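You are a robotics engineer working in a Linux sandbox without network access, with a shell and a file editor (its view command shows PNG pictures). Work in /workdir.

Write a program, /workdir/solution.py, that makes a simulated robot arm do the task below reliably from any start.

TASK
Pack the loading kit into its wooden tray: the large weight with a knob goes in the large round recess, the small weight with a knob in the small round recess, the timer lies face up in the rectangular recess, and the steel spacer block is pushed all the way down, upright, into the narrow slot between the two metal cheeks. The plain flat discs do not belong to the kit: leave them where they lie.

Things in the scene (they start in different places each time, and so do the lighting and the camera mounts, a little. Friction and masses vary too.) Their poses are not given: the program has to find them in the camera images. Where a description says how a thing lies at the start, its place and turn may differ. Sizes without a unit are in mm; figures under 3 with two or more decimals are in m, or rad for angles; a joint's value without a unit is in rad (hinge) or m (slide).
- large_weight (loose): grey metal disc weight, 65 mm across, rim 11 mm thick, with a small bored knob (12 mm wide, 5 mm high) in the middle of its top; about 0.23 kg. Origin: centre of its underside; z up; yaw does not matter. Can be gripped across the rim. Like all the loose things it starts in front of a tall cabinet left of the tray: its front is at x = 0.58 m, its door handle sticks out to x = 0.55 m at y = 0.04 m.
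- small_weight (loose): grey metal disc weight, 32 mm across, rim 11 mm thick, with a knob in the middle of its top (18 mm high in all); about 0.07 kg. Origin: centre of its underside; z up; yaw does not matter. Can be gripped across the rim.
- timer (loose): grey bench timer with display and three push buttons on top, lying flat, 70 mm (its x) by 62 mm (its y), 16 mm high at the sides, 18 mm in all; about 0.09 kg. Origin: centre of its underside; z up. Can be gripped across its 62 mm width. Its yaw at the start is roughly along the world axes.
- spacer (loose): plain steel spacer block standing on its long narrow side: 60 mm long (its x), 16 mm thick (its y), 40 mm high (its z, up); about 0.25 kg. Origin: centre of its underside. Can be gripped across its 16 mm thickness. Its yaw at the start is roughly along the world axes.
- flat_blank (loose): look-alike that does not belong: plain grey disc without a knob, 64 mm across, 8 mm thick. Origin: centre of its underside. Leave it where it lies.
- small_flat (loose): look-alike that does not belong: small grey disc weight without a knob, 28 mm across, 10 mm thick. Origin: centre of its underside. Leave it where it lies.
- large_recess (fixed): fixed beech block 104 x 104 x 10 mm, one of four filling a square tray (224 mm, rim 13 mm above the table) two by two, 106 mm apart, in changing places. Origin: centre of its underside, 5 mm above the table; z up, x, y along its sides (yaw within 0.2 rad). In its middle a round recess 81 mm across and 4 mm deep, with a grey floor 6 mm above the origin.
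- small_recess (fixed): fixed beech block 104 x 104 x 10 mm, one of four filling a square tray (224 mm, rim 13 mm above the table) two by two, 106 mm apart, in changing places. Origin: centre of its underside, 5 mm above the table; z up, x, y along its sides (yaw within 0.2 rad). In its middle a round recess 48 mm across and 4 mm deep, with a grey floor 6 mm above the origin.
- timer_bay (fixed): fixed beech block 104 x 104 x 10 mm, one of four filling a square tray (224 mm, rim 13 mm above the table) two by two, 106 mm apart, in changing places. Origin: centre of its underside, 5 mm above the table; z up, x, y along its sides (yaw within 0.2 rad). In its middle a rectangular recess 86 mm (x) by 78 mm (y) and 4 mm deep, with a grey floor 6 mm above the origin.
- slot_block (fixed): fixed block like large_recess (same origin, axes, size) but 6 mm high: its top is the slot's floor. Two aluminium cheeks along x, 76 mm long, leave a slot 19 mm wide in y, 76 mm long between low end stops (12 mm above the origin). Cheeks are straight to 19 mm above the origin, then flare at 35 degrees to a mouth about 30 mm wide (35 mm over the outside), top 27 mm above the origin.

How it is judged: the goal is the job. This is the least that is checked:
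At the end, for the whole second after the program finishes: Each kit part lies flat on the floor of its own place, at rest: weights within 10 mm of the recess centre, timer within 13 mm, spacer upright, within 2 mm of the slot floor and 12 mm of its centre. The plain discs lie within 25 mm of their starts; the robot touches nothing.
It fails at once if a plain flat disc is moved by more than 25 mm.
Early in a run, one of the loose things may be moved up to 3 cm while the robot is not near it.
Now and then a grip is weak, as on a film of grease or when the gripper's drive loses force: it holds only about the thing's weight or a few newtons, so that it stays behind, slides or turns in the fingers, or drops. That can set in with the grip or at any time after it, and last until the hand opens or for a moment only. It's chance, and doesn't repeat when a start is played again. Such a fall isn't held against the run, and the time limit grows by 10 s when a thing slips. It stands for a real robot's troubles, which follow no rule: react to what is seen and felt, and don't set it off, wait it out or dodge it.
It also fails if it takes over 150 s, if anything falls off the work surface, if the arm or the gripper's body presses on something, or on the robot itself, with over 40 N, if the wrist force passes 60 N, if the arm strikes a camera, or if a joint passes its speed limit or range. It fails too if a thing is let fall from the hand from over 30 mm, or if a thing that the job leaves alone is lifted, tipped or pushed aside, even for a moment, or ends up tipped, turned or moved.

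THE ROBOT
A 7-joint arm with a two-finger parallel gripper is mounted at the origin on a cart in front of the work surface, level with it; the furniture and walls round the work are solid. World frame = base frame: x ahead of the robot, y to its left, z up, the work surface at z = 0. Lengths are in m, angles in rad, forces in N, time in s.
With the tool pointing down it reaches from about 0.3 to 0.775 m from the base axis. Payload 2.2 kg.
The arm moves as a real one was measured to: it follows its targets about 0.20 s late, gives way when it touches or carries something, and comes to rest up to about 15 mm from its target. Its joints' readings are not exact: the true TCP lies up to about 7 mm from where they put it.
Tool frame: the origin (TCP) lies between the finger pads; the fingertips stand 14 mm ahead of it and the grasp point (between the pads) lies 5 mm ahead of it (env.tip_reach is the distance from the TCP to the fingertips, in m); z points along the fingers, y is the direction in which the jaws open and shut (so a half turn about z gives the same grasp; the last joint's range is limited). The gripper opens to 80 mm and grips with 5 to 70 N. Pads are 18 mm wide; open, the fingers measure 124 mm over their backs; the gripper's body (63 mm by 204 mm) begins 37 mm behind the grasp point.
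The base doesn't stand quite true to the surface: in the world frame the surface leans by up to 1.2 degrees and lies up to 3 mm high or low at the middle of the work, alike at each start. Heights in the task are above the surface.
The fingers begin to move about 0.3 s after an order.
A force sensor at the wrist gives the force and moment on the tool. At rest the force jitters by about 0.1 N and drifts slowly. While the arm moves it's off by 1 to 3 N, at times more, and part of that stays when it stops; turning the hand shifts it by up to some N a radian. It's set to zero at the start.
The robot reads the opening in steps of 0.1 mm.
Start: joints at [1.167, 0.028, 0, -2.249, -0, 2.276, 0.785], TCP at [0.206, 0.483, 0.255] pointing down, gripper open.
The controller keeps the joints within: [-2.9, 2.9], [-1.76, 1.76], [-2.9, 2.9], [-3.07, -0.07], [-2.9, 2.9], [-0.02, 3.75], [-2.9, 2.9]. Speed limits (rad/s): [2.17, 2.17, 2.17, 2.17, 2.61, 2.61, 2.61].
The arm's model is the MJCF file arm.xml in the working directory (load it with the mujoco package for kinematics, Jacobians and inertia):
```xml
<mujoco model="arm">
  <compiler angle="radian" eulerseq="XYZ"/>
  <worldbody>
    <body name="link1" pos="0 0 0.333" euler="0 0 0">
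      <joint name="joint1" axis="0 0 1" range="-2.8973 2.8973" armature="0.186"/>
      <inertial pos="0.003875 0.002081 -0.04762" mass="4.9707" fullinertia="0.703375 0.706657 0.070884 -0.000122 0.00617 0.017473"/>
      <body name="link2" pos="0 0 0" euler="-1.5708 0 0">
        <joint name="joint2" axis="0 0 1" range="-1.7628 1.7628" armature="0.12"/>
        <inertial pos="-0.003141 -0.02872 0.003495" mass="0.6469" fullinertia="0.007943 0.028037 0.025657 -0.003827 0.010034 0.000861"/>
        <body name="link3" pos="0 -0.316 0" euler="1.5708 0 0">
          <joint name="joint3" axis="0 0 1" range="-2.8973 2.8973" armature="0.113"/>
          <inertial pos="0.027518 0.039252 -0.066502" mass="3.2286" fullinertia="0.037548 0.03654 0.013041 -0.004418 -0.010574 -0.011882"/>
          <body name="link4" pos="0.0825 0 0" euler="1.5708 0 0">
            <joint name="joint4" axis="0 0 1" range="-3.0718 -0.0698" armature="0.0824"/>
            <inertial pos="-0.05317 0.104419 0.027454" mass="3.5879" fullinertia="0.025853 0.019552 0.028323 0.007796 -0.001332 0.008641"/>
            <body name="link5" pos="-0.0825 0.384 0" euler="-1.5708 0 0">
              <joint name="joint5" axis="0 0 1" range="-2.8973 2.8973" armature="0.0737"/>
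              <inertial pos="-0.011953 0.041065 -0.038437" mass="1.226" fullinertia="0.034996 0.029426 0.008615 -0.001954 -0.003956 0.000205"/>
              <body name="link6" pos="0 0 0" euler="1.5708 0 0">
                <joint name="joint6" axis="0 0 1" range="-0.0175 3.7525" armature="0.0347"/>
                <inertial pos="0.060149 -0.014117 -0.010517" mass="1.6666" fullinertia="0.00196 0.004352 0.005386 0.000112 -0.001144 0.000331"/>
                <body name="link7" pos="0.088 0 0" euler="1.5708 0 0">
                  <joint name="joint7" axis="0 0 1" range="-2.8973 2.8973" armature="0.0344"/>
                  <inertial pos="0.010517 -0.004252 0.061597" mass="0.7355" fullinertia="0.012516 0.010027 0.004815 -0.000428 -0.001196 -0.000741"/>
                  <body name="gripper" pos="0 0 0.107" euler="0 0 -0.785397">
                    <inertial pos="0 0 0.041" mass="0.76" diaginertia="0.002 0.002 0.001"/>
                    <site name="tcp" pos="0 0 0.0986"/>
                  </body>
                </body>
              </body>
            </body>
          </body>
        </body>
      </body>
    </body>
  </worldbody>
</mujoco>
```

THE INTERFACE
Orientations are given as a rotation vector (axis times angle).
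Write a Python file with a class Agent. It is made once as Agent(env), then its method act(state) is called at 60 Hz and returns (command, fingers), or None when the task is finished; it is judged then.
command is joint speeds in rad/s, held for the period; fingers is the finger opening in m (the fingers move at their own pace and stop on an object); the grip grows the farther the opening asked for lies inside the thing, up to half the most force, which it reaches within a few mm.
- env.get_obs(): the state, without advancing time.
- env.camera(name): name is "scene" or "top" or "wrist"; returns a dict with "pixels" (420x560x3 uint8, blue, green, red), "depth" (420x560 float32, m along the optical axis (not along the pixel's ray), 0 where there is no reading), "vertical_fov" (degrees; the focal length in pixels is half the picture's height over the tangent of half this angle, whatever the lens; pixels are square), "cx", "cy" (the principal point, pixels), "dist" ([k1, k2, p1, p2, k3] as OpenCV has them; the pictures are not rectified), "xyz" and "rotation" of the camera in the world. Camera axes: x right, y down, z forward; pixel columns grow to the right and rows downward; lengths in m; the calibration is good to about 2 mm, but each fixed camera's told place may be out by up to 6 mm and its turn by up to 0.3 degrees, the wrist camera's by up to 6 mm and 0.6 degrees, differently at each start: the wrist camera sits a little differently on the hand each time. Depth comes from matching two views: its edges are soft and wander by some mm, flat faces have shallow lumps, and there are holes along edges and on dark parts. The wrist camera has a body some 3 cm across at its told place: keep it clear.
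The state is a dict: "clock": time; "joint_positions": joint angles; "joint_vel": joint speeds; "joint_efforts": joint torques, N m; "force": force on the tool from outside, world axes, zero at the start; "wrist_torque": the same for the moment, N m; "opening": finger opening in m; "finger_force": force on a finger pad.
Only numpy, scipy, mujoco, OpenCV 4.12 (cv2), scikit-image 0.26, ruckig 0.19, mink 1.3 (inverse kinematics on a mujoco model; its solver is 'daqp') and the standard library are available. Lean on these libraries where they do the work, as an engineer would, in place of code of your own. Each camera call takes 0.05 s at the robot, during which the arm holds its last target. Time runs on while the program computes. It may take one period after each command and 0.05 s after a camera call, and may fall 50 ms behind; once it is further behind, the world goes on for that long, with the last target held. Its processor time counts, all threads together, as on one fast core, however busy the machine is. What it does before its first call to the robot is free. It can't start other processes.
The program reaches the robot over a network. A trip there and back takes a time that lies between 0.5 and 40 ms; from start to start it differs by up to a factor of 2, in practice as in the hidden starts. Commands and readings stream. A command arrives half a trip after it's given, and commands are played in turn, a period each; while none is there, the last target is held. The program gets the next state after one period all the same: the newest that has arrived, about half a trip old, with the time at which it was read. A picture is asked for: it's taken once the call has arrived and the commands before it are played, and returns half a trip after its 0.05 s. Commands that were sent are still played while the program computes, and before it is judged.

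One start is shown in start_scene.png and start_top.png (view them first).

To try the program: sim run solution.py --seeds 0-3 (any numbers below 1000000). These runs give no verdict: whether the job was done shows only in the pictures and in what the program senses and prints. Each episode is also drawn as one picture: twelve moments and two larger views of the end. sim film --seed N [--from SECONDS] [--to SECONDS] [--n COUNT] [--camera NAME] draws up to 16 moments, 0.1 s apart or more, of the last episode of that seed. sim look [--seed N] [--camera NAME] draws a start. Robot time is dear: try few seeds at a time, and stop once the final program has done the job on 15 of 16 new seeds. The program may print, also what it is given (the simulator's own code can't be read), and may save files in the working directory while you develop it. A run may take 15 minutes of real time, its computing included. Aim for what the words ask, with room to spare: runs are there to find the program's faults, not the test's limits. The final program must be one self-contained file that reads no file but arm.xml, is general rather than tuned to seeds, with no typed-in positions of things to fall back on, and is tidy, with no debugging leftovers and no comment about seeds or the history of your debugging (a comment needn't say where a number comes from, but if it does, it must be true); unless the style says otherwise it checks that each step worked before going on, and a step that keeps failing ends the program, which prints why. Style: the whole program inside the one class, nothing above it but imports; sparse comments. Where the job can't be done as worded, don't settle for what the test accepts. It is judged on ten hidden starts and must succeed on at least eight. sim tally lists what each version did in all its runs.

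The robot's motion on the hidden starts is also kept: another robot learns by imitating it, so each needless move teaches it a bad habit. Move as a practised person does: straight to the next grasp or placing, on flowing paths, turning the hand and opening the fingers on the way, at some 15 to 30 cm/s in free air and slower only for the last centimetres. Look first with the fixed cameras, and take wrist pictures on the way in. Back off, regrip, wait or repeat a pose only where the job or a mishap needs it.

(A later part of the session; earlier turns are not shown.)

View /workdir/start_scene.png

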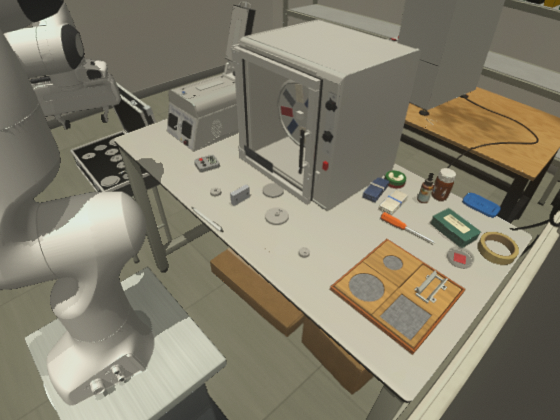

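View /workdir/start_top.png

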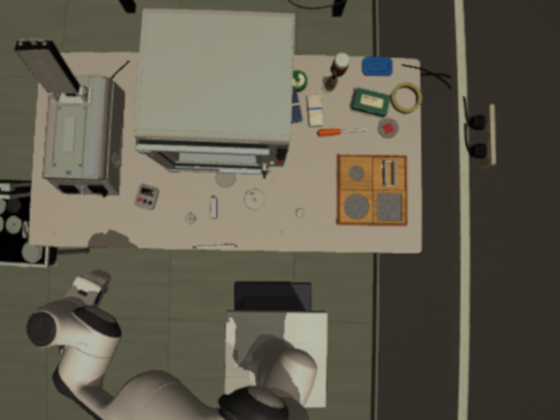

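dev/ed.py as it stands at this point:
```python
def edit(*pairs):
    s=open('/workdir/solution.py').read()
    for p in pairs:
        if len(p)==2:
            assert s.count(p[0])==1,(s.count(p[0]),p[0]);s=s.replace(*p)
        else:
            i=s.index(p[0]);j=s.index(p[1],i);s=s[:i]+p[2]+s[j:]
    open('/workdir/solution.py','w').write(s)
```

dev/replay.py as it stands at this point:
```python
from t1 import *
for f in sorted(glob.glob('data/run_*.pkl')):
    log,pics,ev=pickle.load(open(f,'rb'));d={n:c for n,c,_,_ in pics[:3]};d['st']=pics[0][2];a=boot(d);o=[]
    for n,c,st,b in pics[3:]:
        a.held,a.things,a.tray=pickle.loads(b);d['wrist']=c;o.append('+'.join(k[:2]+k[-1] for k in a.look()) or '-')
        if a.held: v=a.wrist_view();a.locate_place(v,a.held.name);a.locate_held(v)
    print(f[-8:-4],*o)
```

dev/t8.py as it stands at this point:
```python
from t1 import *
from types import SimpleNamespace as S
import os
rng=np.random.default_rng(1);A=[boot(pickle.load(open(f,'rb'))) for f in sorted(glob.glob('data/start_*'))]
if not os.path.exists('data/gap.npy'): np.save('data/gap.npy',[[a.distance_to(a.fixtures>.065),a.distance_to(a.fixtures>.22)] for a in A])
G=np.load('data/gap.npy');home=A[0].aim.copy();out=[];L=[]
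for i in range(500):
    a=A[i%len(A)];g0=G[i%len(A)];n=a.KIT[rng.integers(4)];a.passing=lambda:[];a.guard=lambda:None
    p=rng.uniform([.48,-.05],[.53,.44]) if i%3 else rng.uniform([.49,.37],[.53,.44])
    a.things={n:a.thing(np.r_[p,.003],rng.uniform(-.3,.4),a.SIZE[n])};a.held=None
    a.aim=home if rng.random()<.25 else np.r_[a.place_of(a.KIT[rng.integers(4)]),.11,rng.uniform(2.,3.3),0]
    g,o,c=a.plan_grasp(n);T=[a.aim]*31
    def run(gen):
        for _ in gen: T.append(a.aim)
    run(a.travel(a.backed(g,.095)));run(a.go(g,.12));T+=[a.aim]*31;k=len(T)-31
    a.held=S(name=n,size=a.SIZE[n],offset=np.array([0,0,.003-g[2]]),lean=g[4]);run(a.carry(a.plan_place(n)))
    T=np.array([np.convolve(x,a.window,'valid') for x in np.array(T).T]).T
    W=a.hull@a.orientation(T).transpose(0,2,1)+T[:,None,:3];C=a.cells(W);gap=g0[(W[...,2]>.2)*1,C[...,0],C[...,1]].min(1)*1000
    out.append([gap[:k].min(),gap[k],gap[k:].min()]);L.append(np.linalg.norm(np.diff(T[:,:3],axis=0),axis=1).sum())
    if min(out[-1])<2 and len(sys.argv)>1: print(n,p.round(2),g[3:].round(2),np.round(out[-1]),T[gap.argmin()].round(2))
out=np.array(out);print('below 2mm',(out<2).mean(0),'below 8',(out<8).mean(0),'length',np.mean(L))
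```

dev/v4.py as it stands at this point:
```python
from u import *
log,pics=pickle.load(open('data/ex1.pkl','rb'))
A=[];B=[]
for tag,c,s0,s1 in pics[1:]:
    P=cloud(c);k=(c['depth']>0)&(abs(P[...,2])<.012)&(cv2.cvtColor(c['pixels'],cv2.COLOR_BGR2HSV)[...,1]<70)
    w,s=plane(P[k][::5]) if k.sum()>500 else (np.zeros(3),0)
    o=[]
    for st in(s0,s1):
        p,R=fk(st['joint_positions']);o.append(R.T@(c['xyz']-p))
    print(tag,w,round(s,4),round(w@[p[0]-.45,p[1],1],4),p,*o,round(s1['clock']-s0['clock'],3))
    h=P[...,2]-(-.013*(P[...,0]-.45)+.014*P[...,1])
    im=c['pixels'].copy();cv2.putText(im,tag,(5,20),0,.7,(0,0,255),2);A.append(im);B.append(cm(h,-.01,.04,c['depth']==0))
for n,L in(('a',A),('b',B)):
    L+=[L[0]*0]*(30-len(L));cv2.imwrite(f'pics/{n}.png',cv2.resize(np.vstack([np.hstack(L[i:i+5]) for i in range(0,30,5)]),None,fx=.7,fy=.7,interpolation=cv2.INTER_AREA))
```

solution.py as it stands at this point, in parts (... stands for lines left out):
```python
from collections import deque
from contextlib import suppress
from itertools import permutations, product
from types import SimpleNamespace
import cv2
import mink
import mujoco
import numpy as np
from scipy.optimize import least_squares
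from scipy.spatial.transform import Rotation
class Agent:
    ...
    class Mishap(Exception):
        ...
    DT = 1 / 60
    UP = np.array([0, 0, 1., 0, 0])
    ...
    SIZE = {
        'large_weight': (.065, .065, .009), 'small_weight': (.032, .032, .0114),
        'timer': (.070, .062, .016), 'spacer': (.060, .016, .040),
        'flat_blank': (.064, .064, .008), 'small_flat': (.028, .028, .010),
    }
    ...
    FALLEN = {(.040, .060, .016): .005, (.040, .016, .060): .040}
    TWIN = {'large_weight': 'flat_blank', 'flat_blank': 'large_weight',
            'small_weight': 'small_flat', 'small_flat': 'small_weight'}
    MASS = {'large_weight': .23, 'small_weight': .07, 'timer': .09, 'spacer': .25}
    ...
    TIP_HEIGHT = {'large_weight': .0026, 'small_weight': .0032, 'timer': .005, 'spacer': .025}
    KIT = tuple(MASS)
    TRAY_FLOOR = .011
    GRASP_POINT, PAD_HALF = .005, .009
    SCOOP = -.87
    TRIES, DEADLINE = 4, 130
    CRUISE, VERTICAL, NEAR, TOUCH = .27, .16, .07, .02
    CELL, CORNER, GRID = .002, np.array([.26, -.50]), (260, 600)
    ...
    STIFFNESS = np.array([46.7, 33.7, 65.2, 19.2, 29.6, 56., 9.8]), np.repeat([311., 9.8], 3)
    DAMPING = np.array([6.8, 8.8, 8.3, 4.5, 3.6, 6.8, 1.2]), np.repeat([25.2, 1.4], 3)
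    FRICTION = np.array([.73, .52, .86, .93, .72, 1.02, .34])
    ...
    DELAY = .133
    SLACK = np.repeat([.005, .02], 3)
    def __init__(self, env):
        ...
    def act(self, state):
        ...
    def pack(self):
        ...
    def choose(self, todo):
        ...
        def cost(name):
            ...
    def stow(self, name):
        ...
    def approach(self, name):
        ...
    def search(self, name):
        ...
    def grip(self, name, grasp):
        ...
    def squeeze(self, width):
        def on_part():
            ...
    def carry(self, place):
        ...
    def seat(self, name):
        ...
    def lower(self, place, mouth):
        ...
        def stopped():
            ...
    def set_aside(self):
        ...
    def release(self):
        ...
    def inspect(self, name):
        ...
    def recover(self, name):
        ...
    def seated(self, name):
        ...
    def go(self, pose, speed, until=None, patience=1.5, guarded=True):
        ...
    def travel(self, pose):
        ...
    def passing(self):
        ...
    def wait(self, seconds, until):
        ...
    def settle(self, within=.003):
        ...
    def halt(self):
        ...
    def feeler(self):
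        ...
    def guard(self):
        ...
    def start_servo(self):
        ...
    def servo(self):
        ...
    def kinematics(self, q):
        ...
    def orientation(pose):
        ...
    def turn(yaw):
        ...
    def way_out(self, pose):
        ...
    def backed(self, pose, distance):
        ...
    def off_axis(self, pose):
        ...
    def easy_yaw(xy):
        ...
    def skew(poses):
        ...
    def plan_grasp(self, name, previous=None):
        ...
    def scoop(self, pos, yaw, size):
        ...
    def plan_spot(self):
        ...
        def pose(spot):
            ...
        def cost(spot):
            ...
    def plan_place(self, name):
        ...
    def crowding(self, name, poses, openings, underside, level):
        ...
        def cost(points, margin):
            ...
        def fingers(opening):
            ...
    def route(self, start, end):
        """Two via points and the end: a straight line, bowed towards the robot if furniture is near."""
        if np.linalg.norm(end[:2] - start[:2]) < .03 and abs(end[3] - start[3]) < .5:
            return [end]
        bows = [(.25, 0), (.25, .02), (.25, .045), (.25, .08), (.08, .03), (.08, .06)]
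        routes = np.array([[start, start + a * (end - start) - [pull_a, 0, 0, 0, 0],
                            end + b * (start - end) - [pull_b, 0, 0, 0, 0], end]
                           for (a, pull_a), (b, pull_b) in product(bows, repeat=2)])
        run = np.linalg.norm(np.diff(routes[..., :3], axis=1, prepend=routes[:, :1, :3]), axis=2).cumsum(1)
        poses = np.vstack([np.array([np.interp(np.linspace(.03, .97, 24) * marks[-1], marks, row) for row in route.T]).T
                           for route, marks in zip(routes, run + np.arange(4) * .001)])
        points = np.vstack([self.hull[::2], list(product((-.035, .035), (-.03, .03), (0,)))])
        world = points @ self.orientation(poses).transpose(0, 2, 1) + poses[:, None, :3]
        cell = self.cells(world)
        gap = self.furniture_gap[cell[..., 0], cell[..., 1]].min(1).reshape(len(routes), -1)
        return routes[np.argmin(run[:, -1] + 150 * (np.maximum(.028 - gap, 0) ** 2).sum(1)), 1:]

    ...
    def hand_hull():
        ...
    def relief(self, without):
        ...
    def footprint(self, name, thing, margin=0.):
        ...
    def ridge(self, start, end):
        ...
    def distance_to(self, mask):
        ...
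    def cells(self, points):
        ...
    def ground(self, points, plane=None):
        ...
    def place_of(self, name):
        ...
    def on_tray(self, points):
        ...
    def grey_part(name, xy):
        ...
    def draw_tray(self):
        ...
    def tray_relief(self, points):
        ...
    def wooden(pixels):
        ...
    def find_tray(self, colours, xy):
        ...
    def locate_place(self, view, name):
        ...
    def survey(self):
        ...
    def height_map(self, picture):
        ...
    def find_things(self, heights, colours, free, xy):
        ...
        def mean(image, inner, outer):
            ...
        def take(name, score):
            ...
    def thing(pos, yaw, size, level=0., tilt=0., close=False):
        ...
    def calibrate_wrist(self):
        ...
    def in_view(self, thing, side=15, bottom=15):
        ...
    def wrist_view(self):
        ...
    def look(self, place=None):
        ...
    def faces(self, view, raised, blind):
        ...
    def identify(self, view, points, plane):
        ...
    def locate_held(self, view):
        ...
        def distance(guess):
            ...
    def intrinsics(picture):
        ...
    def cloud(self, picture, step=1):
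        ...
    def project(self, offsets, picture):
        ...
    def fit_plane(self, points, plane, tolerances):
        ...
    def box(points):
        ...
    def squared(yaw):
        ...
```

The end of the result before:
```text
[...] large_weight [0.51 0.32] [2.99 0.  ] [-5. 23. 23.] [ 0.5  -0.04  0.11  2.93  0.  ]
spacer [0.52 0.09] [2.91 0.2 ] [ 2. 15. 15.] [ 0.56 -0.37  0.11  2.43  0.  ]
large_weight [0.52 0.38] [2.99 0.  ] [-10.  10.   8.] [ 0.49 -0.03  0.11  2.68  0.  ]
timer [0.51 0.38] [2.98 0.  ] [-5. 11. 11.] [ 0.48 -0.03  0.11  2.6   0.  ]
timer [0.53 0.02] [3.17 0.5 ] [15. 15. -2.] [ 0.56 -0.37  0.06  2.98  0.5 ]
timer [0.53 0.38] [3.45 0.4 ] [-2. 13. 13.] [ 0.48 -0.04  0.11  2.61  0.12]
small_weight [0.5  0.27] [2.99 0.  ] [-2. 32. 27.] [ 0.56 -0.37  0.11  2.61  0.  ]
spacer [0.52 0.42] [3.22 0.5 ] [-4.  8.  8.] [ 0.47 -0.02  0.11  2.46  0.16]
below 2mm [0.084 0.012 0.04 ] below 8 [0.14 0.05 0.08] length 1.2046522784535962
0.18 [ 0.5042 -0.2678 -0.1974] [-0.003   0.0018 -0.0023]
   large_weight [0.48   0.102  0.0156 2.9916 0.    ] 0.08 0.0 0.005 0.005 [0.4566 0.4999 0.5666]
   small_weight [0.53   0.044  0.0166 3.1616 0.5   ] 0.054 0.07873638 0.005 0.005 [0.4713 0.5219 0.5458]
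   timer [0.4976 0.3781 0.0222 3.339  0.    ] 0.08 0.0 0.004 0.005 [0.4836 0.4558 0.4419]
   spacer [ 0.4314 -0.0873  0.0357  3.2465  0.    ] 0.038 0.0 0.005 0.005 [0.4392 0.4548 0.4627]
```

```bash
cd /workdir; cat > dev/e15.py <<'E'
from ed import edit
edit(("(.25, .045), (.25, .08), (.08, .03), (.08, .06)]","(.25, .05), (.25, .09), (.3, .13), (.42, .04), (.42, .08), (.08, .04)]"),
("np.argmin(run[:, -1] + 150 *","np.argmin(run[:, -1] + 400 *"))
E
python3 dev/e15.py; export OMP_NUM_THREADS=1 OPENBLAS_NUM_THREADS=1; sed -i 's/\.min(1)\*1000/.min(1)*1000+99*(T[:,1]<-.3)/' dev/t8.py; python3 dev/t8.py v; python3 dev/t1.py | head -5; python3 dev/t4.py | tail -1; python3 dev/replay.py | tail -1; awk 'length>120' solution.py
```

```text
small_weight [0.53 0.42] [3.5 0.5] [-2. -2. -2.] [0.53 0.42 0.02 3.5  0.5 ]
timer [0.5  0.41] [2.98 0.5 ] [-4. 10. 10.] [ 0.55 -0.1   0.11  2.99  0.03]
timer [0.51 0.36] [2.99 0.  ] [-9. 22. 22.] [ 0.53 -0.08  0.11  2.72  0.  ]
spacer [0.52 0.44] [3.15 0.5 ] [-2. -2. -2.] [0.5  0.44 0.04 3.15 0.5 ]
spacer [0.5  0.42] [3.37 0.2 ] [-9. 14. 14.] [ 0.54 -0.09  0.11  2.78  0.02]
timer [0.51 0.44] [2.98 0.5 ] [-8. -8. -8.] [0.49 0.44 0.02 2.98 0.5 ]
small_weight [0.52 0.38] [2.99 0.1 ] [12. 13. -4.] [ 0.55 -0.1   0.07  2.99  0.1 ]
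timer [0.5  0.43] [2.89 0.5 ] [-6. -6. -6.] [0.48 0.44 0.02 2.89 0.5 ]
large_weight [0.5  0.33] [2.99 0.  ] [-2. 29. 29.] [ 0.55 -0.11  0.11  2.41  0.  ]
spacer [0.52 0.43] [3.16 0.5 ] [-6. -6. -6.] [0.5  0.44 0.04 3.16 0.5 ]
small_weight [0.53 0.4 ] [3.5 0.5] [-2. -2. -2.] [0.53 0.4  0.02 3.5  0.5 ]
large_weight [0.51 0.32] [2.99 0.  ] [-2. 23. 23.] [ 0.55 -0.11  0.11  2.92  0.  ]
below 2mm [0.022 0.012 0.014] below 8 [0.066 0.05  0.054] length 1.2085088716119694
0.18 [ 0.5042 -0.2678 -0.1974] [-0.003   0.0018 -0.0023]
   large_weight [0.48   0.102  0.0156 2.9916 0.    ] 0.08 0.0 0.005 0.008 [0.4764 0.4902 0.5666]
   small_weight [0.53   0.044  0.0166 3.1616 0.5   ] 0.054 0.07873638 0.005 0.008 [0.4913 0.5219 0.5458]
   timer [0.4976 0.3781 0.0222 3.339  0.    ] 0.08 0.0 0.004 0.008 [0.4836 0.4558 0.4419]
   spacer [ 0.4314 -0.0873  0.0357  3.2465  0.    ] 0.038 0.0 0.005 0.008 [0.4392 0.4548 0.4627]
spacer [ 0.0001 -0.0001 -0.0001] [-0.0008 -0.0014 -0.0002]
2908 tir smt - tir smt - smt smt+lat - lat spr - spr
```

```bash
cd /workdir; python3 - <<'E'
import sys;sys.path.insert(0,'dev')
from ed import edit
edit(("(.25, .09), (.3, .13), (.42, .04), (.42, .08), (.08, .04)]","(.25, .09), (.3, .13), (.42, .04), (.42, .08),\n                (.08, .04), (.1, .1)]"))
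E
export OMP_NUM_THREADS=1 OPENBLAS_NUM_THREADS=1; python3 dev/t8.py v && md5sum solution.py && for s in 302 400-403 404-407; do sim run solution.py --seeds $s | grep -vE "drawn|printed" | sed 's/peaks (.*limit)//'; done
```

```text
small_weight [0.53 0.42] [3.5 0.5] [-2. -2. -2.] [0.53 0.42 0.02 3.5  0.5 ]
spacer [0.52 0.44] [3.15 0.5 ] [-2. -2. -2.] [0.5  0.44 0.04 3.15 0.5 ]
timer [0.51 0.44] [2.98 0.5 ] [-8. -8. -8.] [0.49 0.44 0.02 2.98 0.5 ]
timer [0.5  0.43] [2.89 0.5 ] [-6. -6. -6.] [0.48 0.44 0.02 2.89 0.5 ]
spacer [0.52 0.43] [3.16 0.5 ] [-6. -6. -6.] [0.5  0.44 0.04 3.16 0.5 ]
small_weight [0.53 0.4 ] [3.5 0.5] [-2. -2. -2.] [0.53 0.4  0.02 3.5  0.5 ]
below 2mm [0.012 0.012 0.012] below 8 [0.052 0.05  0.05 ] length 1.208553995912041
385ca126cde8e57e4e28184f24a2d9c3  solution.py
seed 302: ran (36.45 s, 0.17 s of it while the program computed)
  : {'wrist_N': 6.93, 'joint_speed': 0.68}
    All four parts were seen lying in their places.
1 run
seed 400: ran (30.68 s, 0.17 s of it while the program computed)
  : {'wrist_N': 8.02, 'joint_speed': 0.7}
    All four parts were seen lying in their places.
seed 401: ran (40.43 s, 0.17 s of it while the program computed)
  : {'wrist_N': 13.1, 'joint_speed': 0.66}
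    large_weight: it slipped out of the fingers
    All four parts were seen lying in their places.
seed 402: ran (34.93 s, 0.16 s of it while the program computed)
  : {'wrist_N': 6.67, 'joint_speed': 0.63}
    All four parts were seen lying in their places.
seed 403: ran (41.72 s, 0.17 s of it while the program computed)
  : {'wrist_N': 9.94, 'joint_speed': 0.68}
    timer: it slipped out of the fingers
    All four parts were seen lying in their places.
4 run
seed 404: ran (39.48 s, 0.17 s of it while the program computed)
  : {'wrist_N': 6.66, 'joint_speed': 0.62}
    All four parts were seen lying in their places.
seed 405: ran (43.7 s, 0.17 s of it while the program computed)
  : {'wrist_N': 11.1, 'joint_speed': 0.7}
    large_weight: it slipped out of the fingers
    timer: it slipped out of the fingers
    All four parts were seen lying in their places.
seed 406: ran (33.82 s, 0.15 s of it while the program computed)
  : {'wrist_N': 8.27, 'joint_speed': 0.62}
    All four parts were seen lying in their places.
seed 407: ran (33.32 s, 0.17 s of it while the program computed)
  : {'wrist_N': 8.68, 'joint_speed': 0.7}
    All four parts were seen lying in their places.
4 run
```

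```bash
cd /workdir; for s in 408-411 412-415; do sim run solution.py --seeds $s | grep -vE "drawn|printed" | sed 's/peaks (.*limit)//'; done
for s in $(seq 400 415); do sim film --seed $s --n 4 --camera top >/dev/null; done
python3 - <<'E'
import cv2,glob,numpy as np
A=[];B=[]
for s in range(400,416):
    im=cv2.imread(glob.glob(f'pics/film_*_{s}.png')[0])
    w=cv2.resize(im[675:,:600],(320,240));t=cv2.resize(im[830:960,720:1070],(646,240));a=np.hstack([w,t]);cv2.putText(a,str(s),(5,20),0,.7,(0,0,255),2);A.append(a)
    b=np.hstack([cv2.resize(x[70:195,85:265],None,fx=2.6,fy=2.0,interpolation=cv2.INTER_CUBIC) for x in (im[:225,:300],im[450:675,900:])]);cv2.putText(b,str(s),(5,20),0,.7,(0,0,255),2);B.append(b)
for n,L in(('a',A),('b',B)): cv2.imwrite(f'pics/{n}.png',np.vstack([np.hstack(L[i:i+2]) for i in range(0,16,2)]))
print(cv2.imread(glob.glob('pics/part_*_400.png')[0]).shape)
E
sim tally | tail -25; md5sum solution.py
```

View /workdir/pics/a.png

View /workdir/pics/b.png

```text
seed 408: ran (41.99 s, 0.18 s of it while the program computed)
  : {'wrist_N': 6.94, 'joint_speed': 0.67}
    timer: it slipped out of the fingers
    All four parts were seen lying in their places.
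seed 409: ran (33.37 s, 0.18 s of it while the program computed)
  : {'wrist_N': 6.87, 'joint_speed': 0.66}
    All four parts were seen lying in their places.
seed 410: ran (37.98 s, 0.18 s of it while the program computed)
  : {'wrist_N': 7.24, 'joint_speed': 0.6}
    All four parts were seen lying in their places.
seed 411: ran (38.76 s, 0.17 s of it while the program computed)
  : {'wrist_N': 6.78, 'joint_speed': 0.64}
    All four parts were seen lying in their places.
4 run
seed 412: ran (43.75 s, 0.18 s of it while the program computed)
  : {'wrist_N': 6.05, 'joint_speed': 0.67}
    small_weight: it slipped out of the fingers
    All four parts were seen lying in their places.
seed 413: ran (34.86 s, 0.17 s of it while the program computed)
  : {'wrist_N': 13.35, 'joint_speed': 0.62}
    All four parts were seen lying in their places.
seed 414: ran (35.39 s, 0.17 s of it while the program computed)
  : {'wrist_N': 8.05, 'joint_speed': 0.59}
    All four parts were seen lying in their places.
seed 415: ran (34.92 s, 0.17 s of it while the program computed)
  : {'wrist_N': 8.3, 'joint_speed': 0.52}
    All four parts were seen lying in their places.
4 run
(900, 1200, 3)
versions 1-7: 24 runs
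version 8, dev/logged.py: 1 runs, on seeds 7; peak wrist force 4 N, highest fall 34 mm, largest shift of a thing to be left alone 0 mm
version 9, dev/logged.py: 1 runs, on seeds 9; peak wrist force 7 N, highest fall 11 mm, largest shift of a thing to be left alone 0 mm
version 10, dev/logged.py: 1 runs, on seeds 9; peak wrist force 8 N, highest fall 17 mm, largest shift of a thing to be left alone 0 mm
version 11, dev/logged.py: 1 runs, on seeds 7; peak wrist force 9 N, highest fall 26 mm, largest shift of a thing to be left alone 0 mm
version 12, dev/probed.py: 1 runs, on seeds 8; peak wrist force 19 N, highest fall 0 mm, largest shift of a thing to be left alone 0 mm
version 13, dev/probed.py: 1 runs, on seeds 8; peak wrist force 13 N, highest fall 0 mm, largest shift of a thing to be left alone 0 mm
version 14, dev/logged.py: 3 runs, on seeds 0,10-11; peak wrist force 8 N, highest fall 0 mm, largest shift of a thing to be left alone 0 mm
version 15, solution.py: 16 runs, on seeds 100-115; peak wrist force 19 N, highest fall 12 mm, largest shift of a thing to be left alone 0 mm
version 16, dev/logged.py: 1 runs, on seeds 111; peak wrist force 8 N, highest fall 0 mm, largest shift of a thing to be left alone 0 mm
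version 17, solution.py: 8 runs, on seeds 200-207; peak wrist force 11 N, highest fall 1 mm, largest shift of a thing to be left alone 0 mm
version 18, solution.py: 8 runs, on seeds 300-307; peak wrist force 10 N, highest fall 0 mm, largest shift of a thing to be left alone 0 mm
version 19, solution.py as it stands: 17 runs, on seeds 302,400-415; peak wrist force 13 N, highest fall 0 mm, largest shift of a thing to be left alone 0 mm
385ca126cde8e57e4e28184f24a2d9c3  solution.py
```

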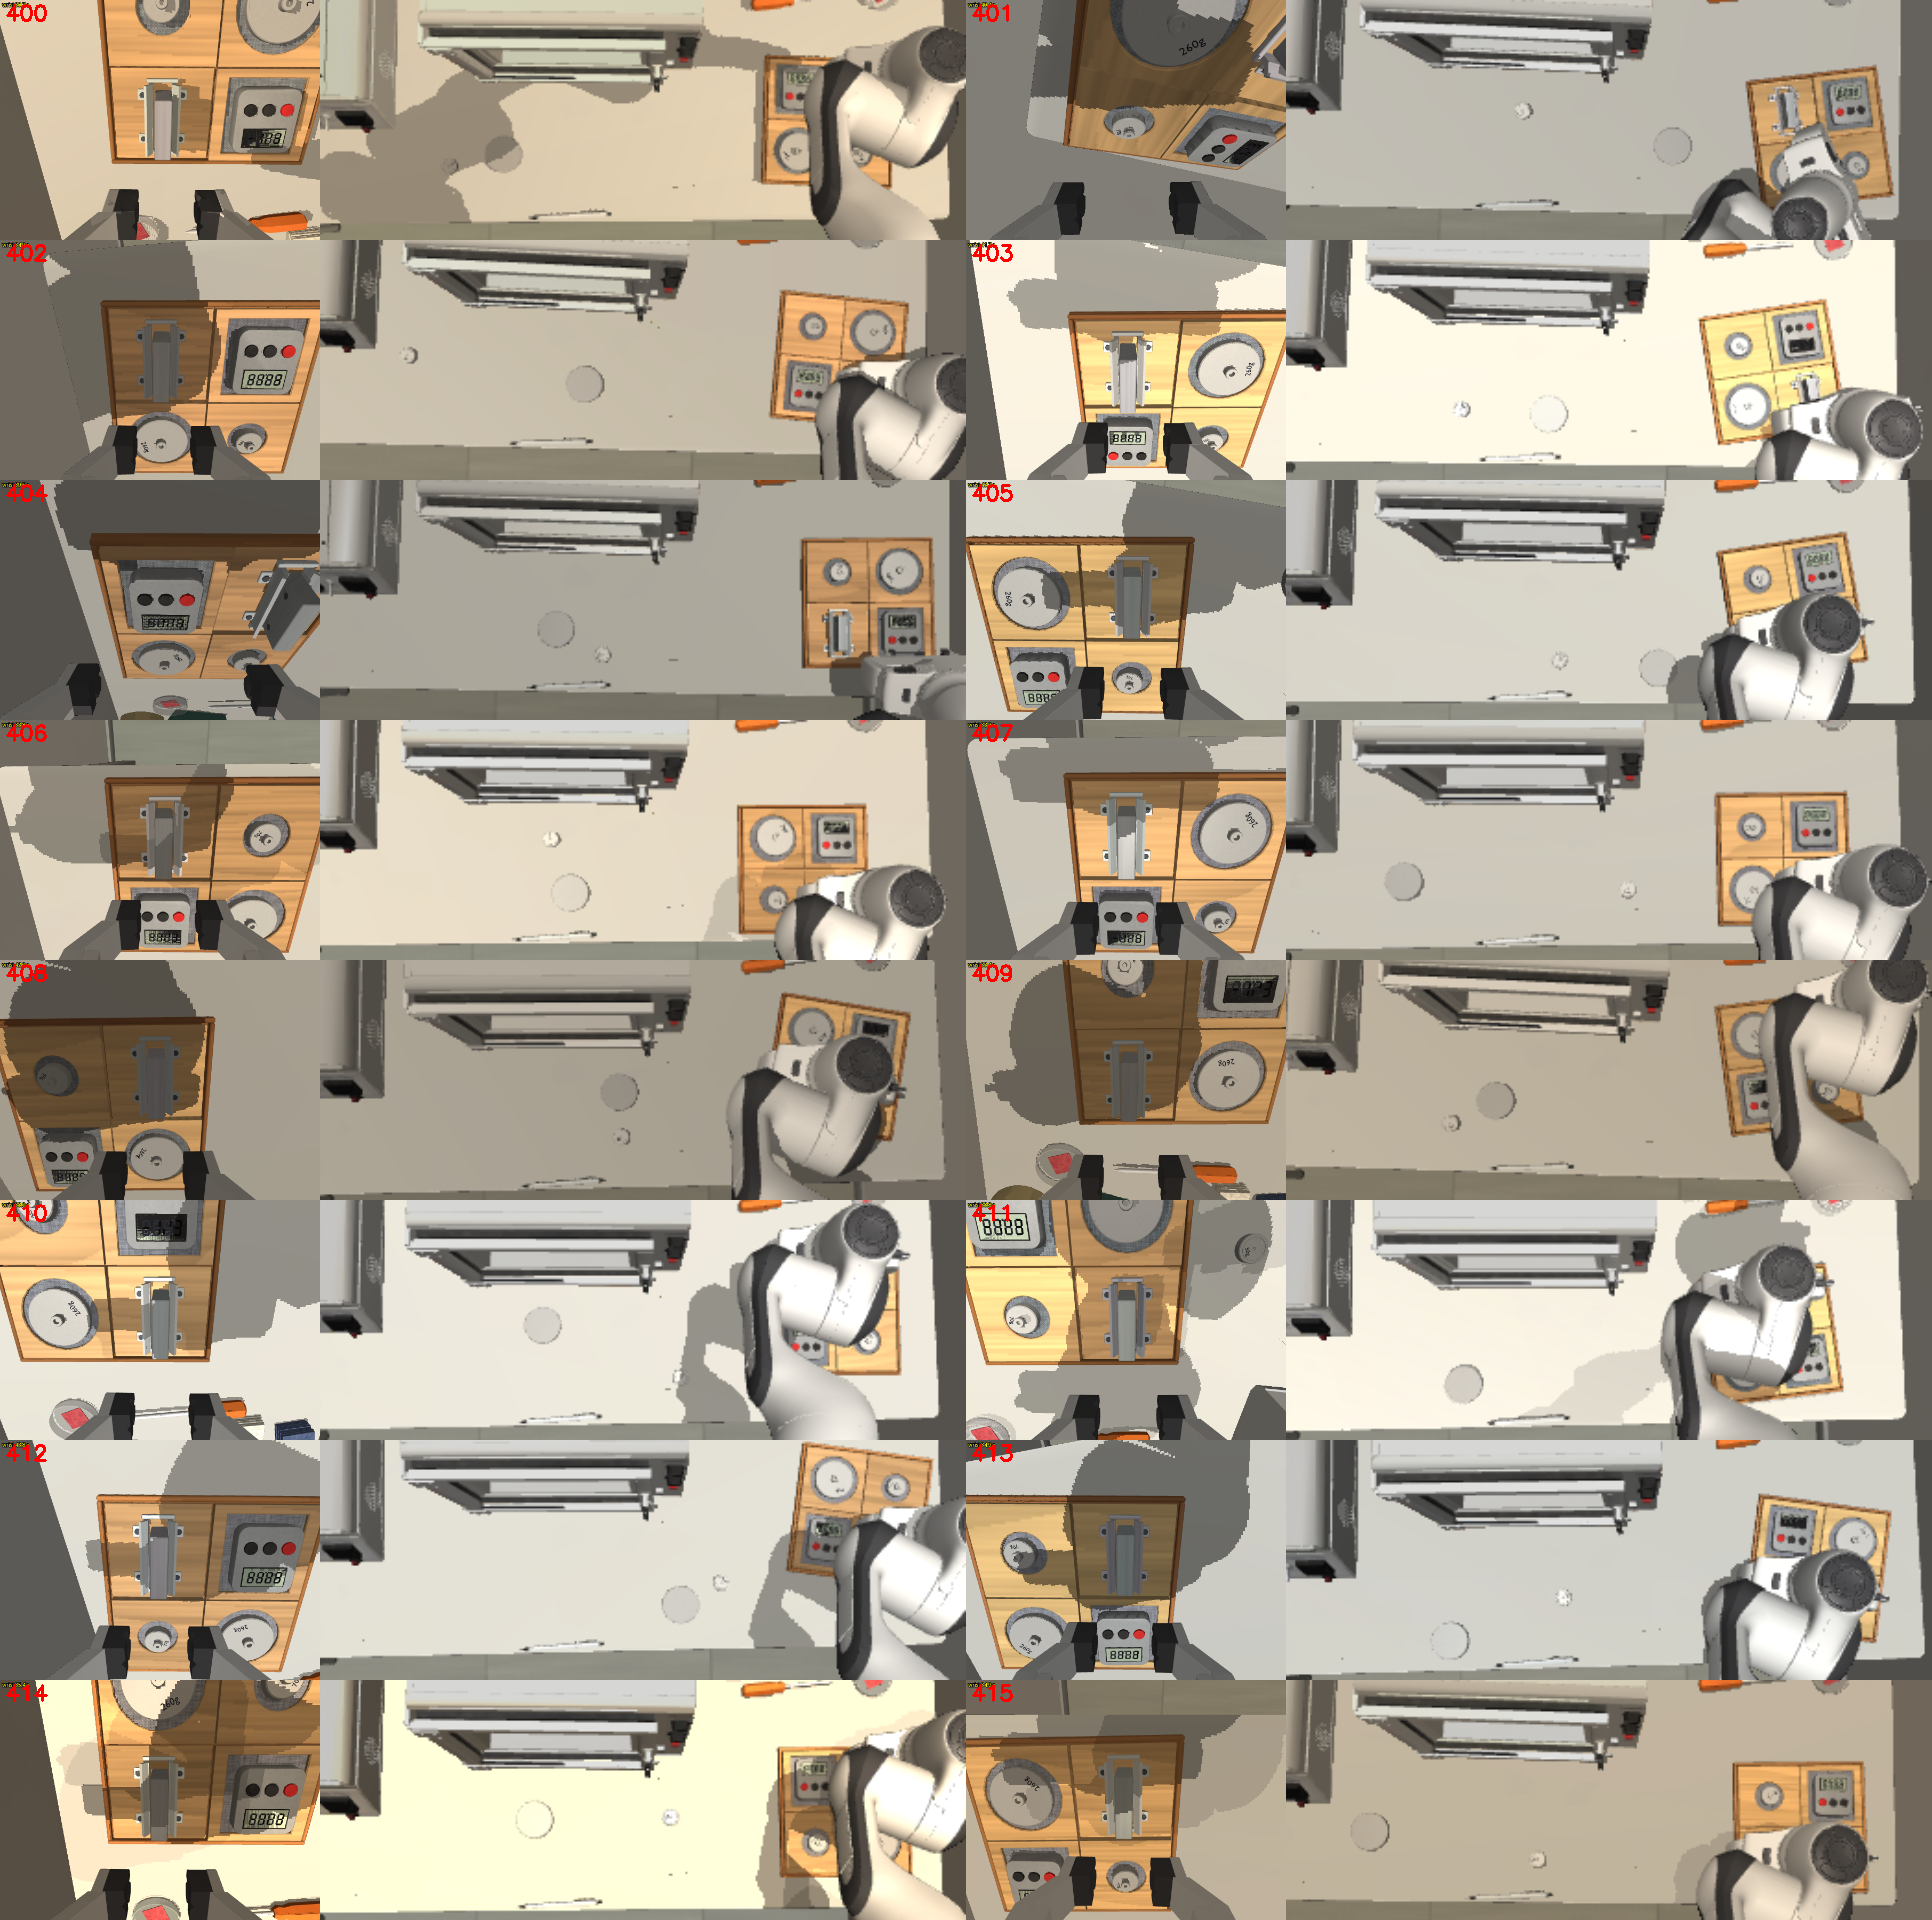

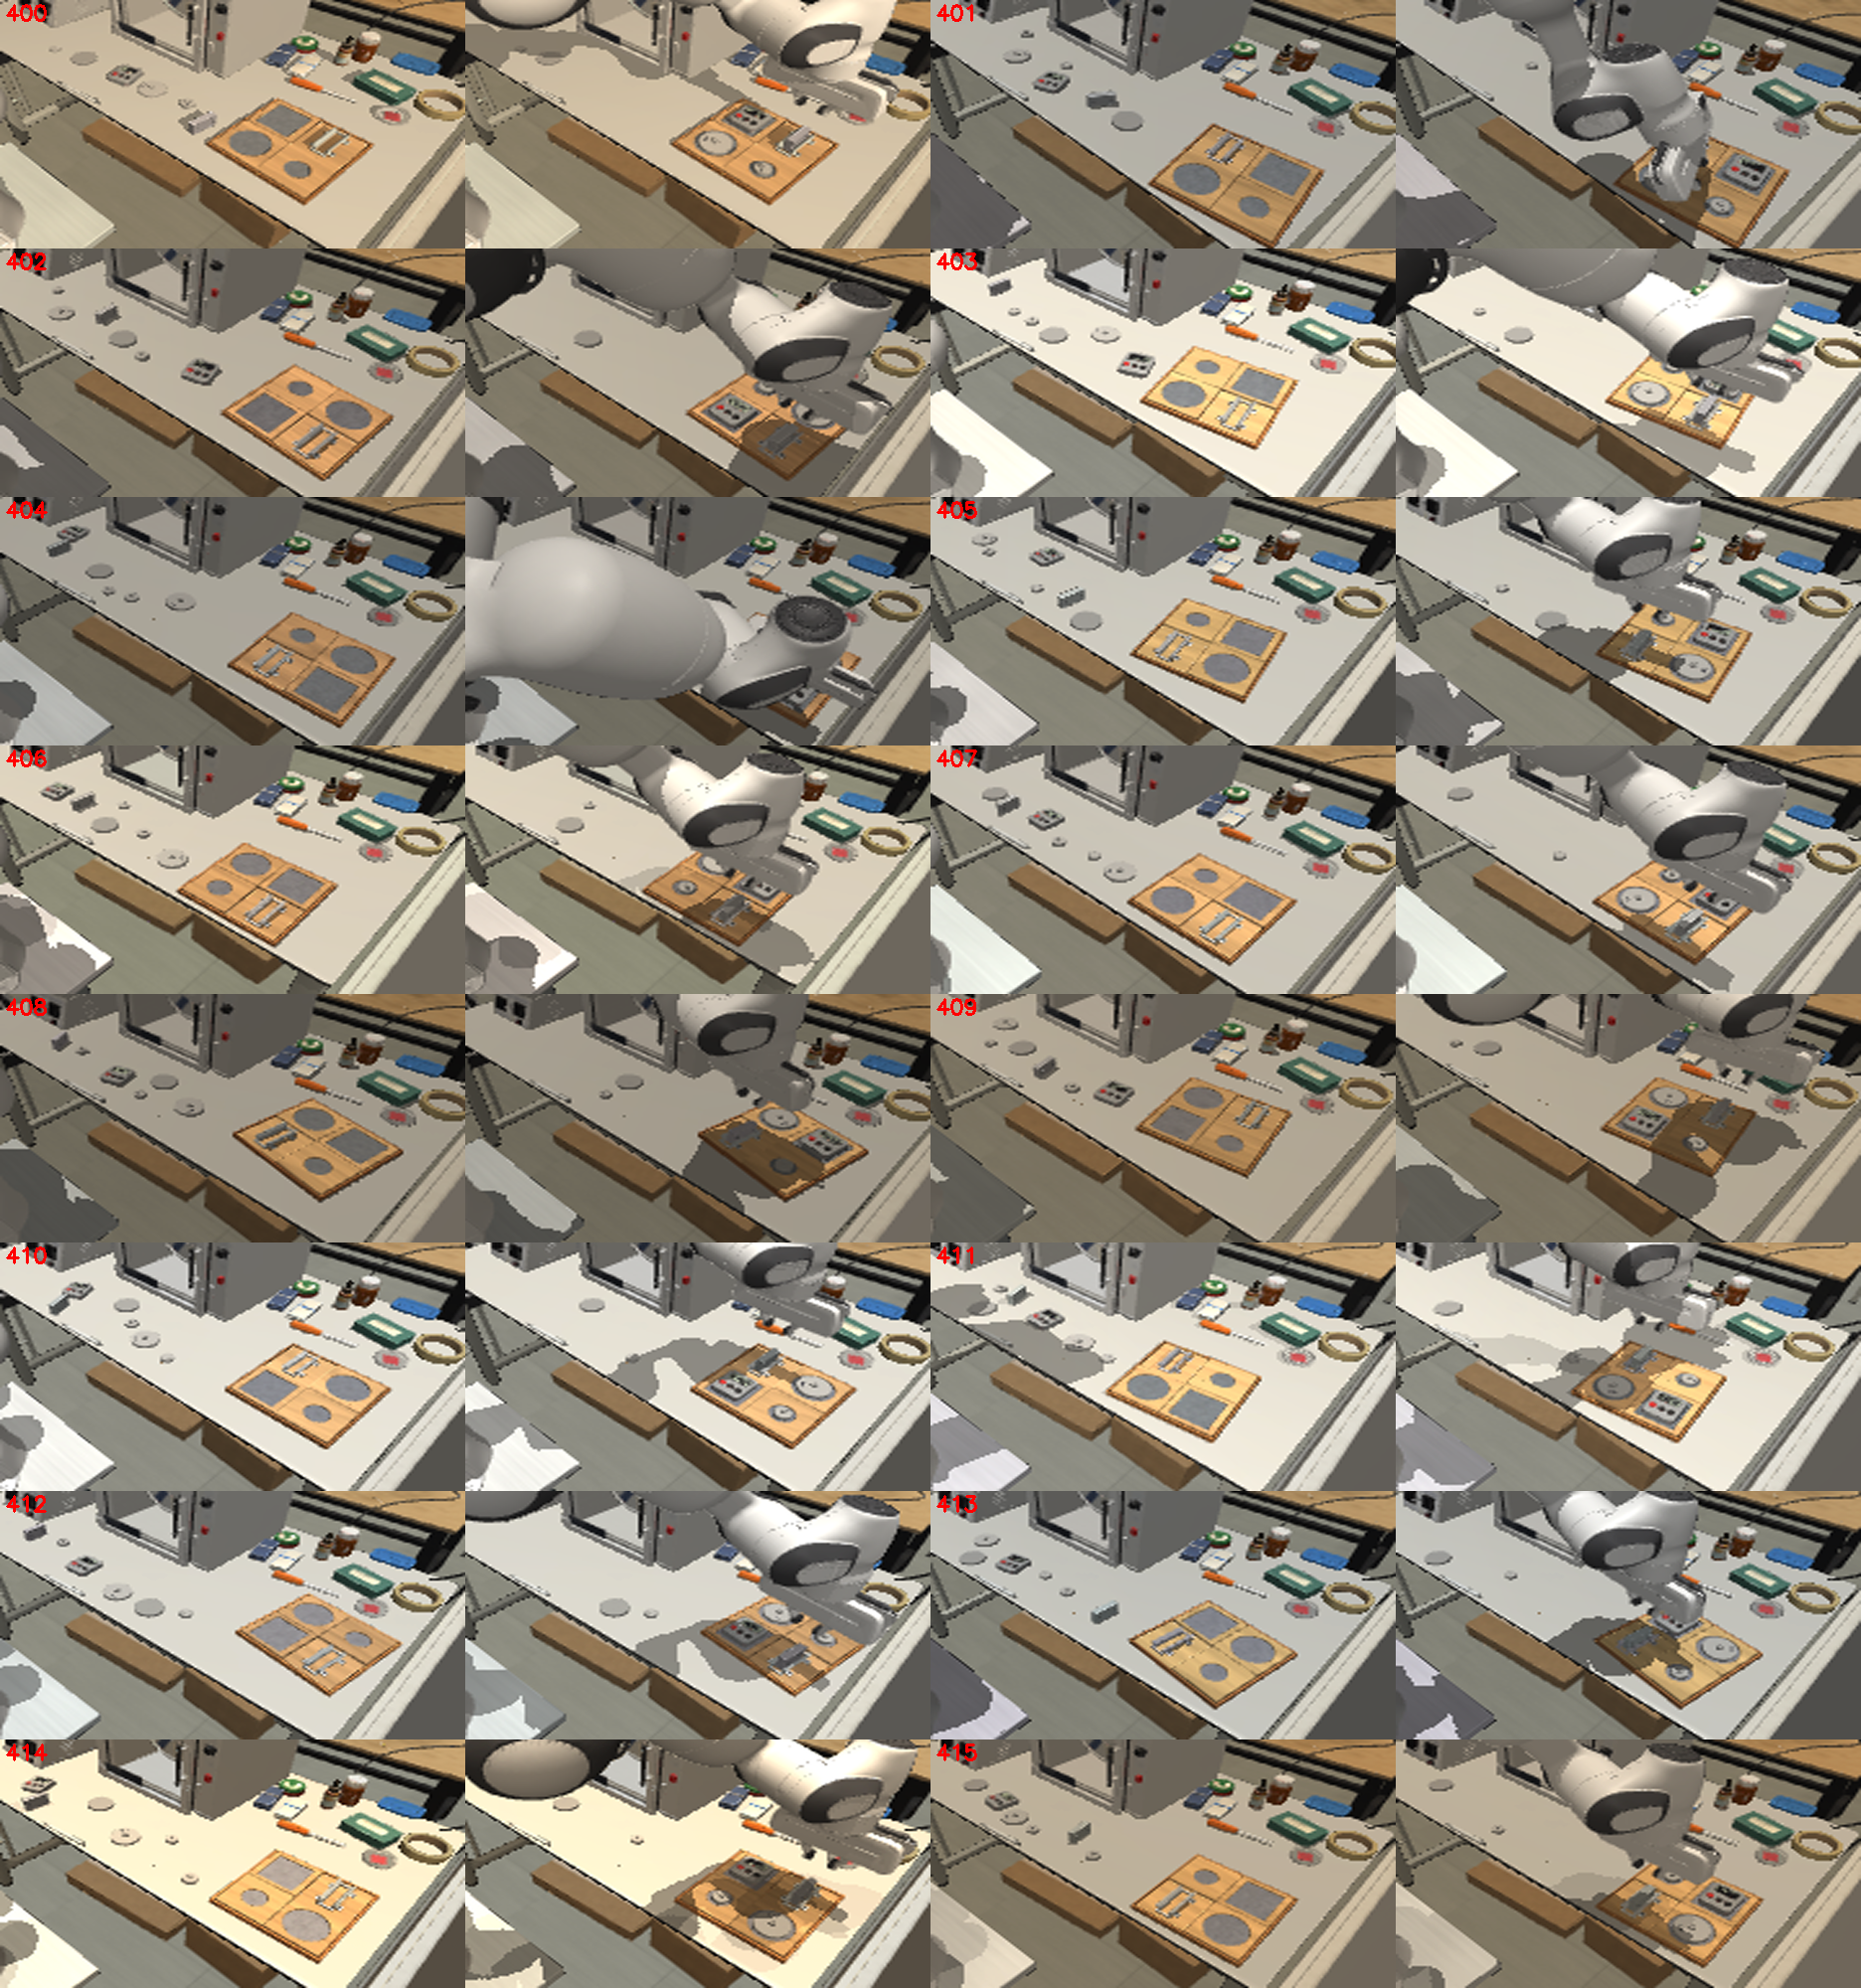

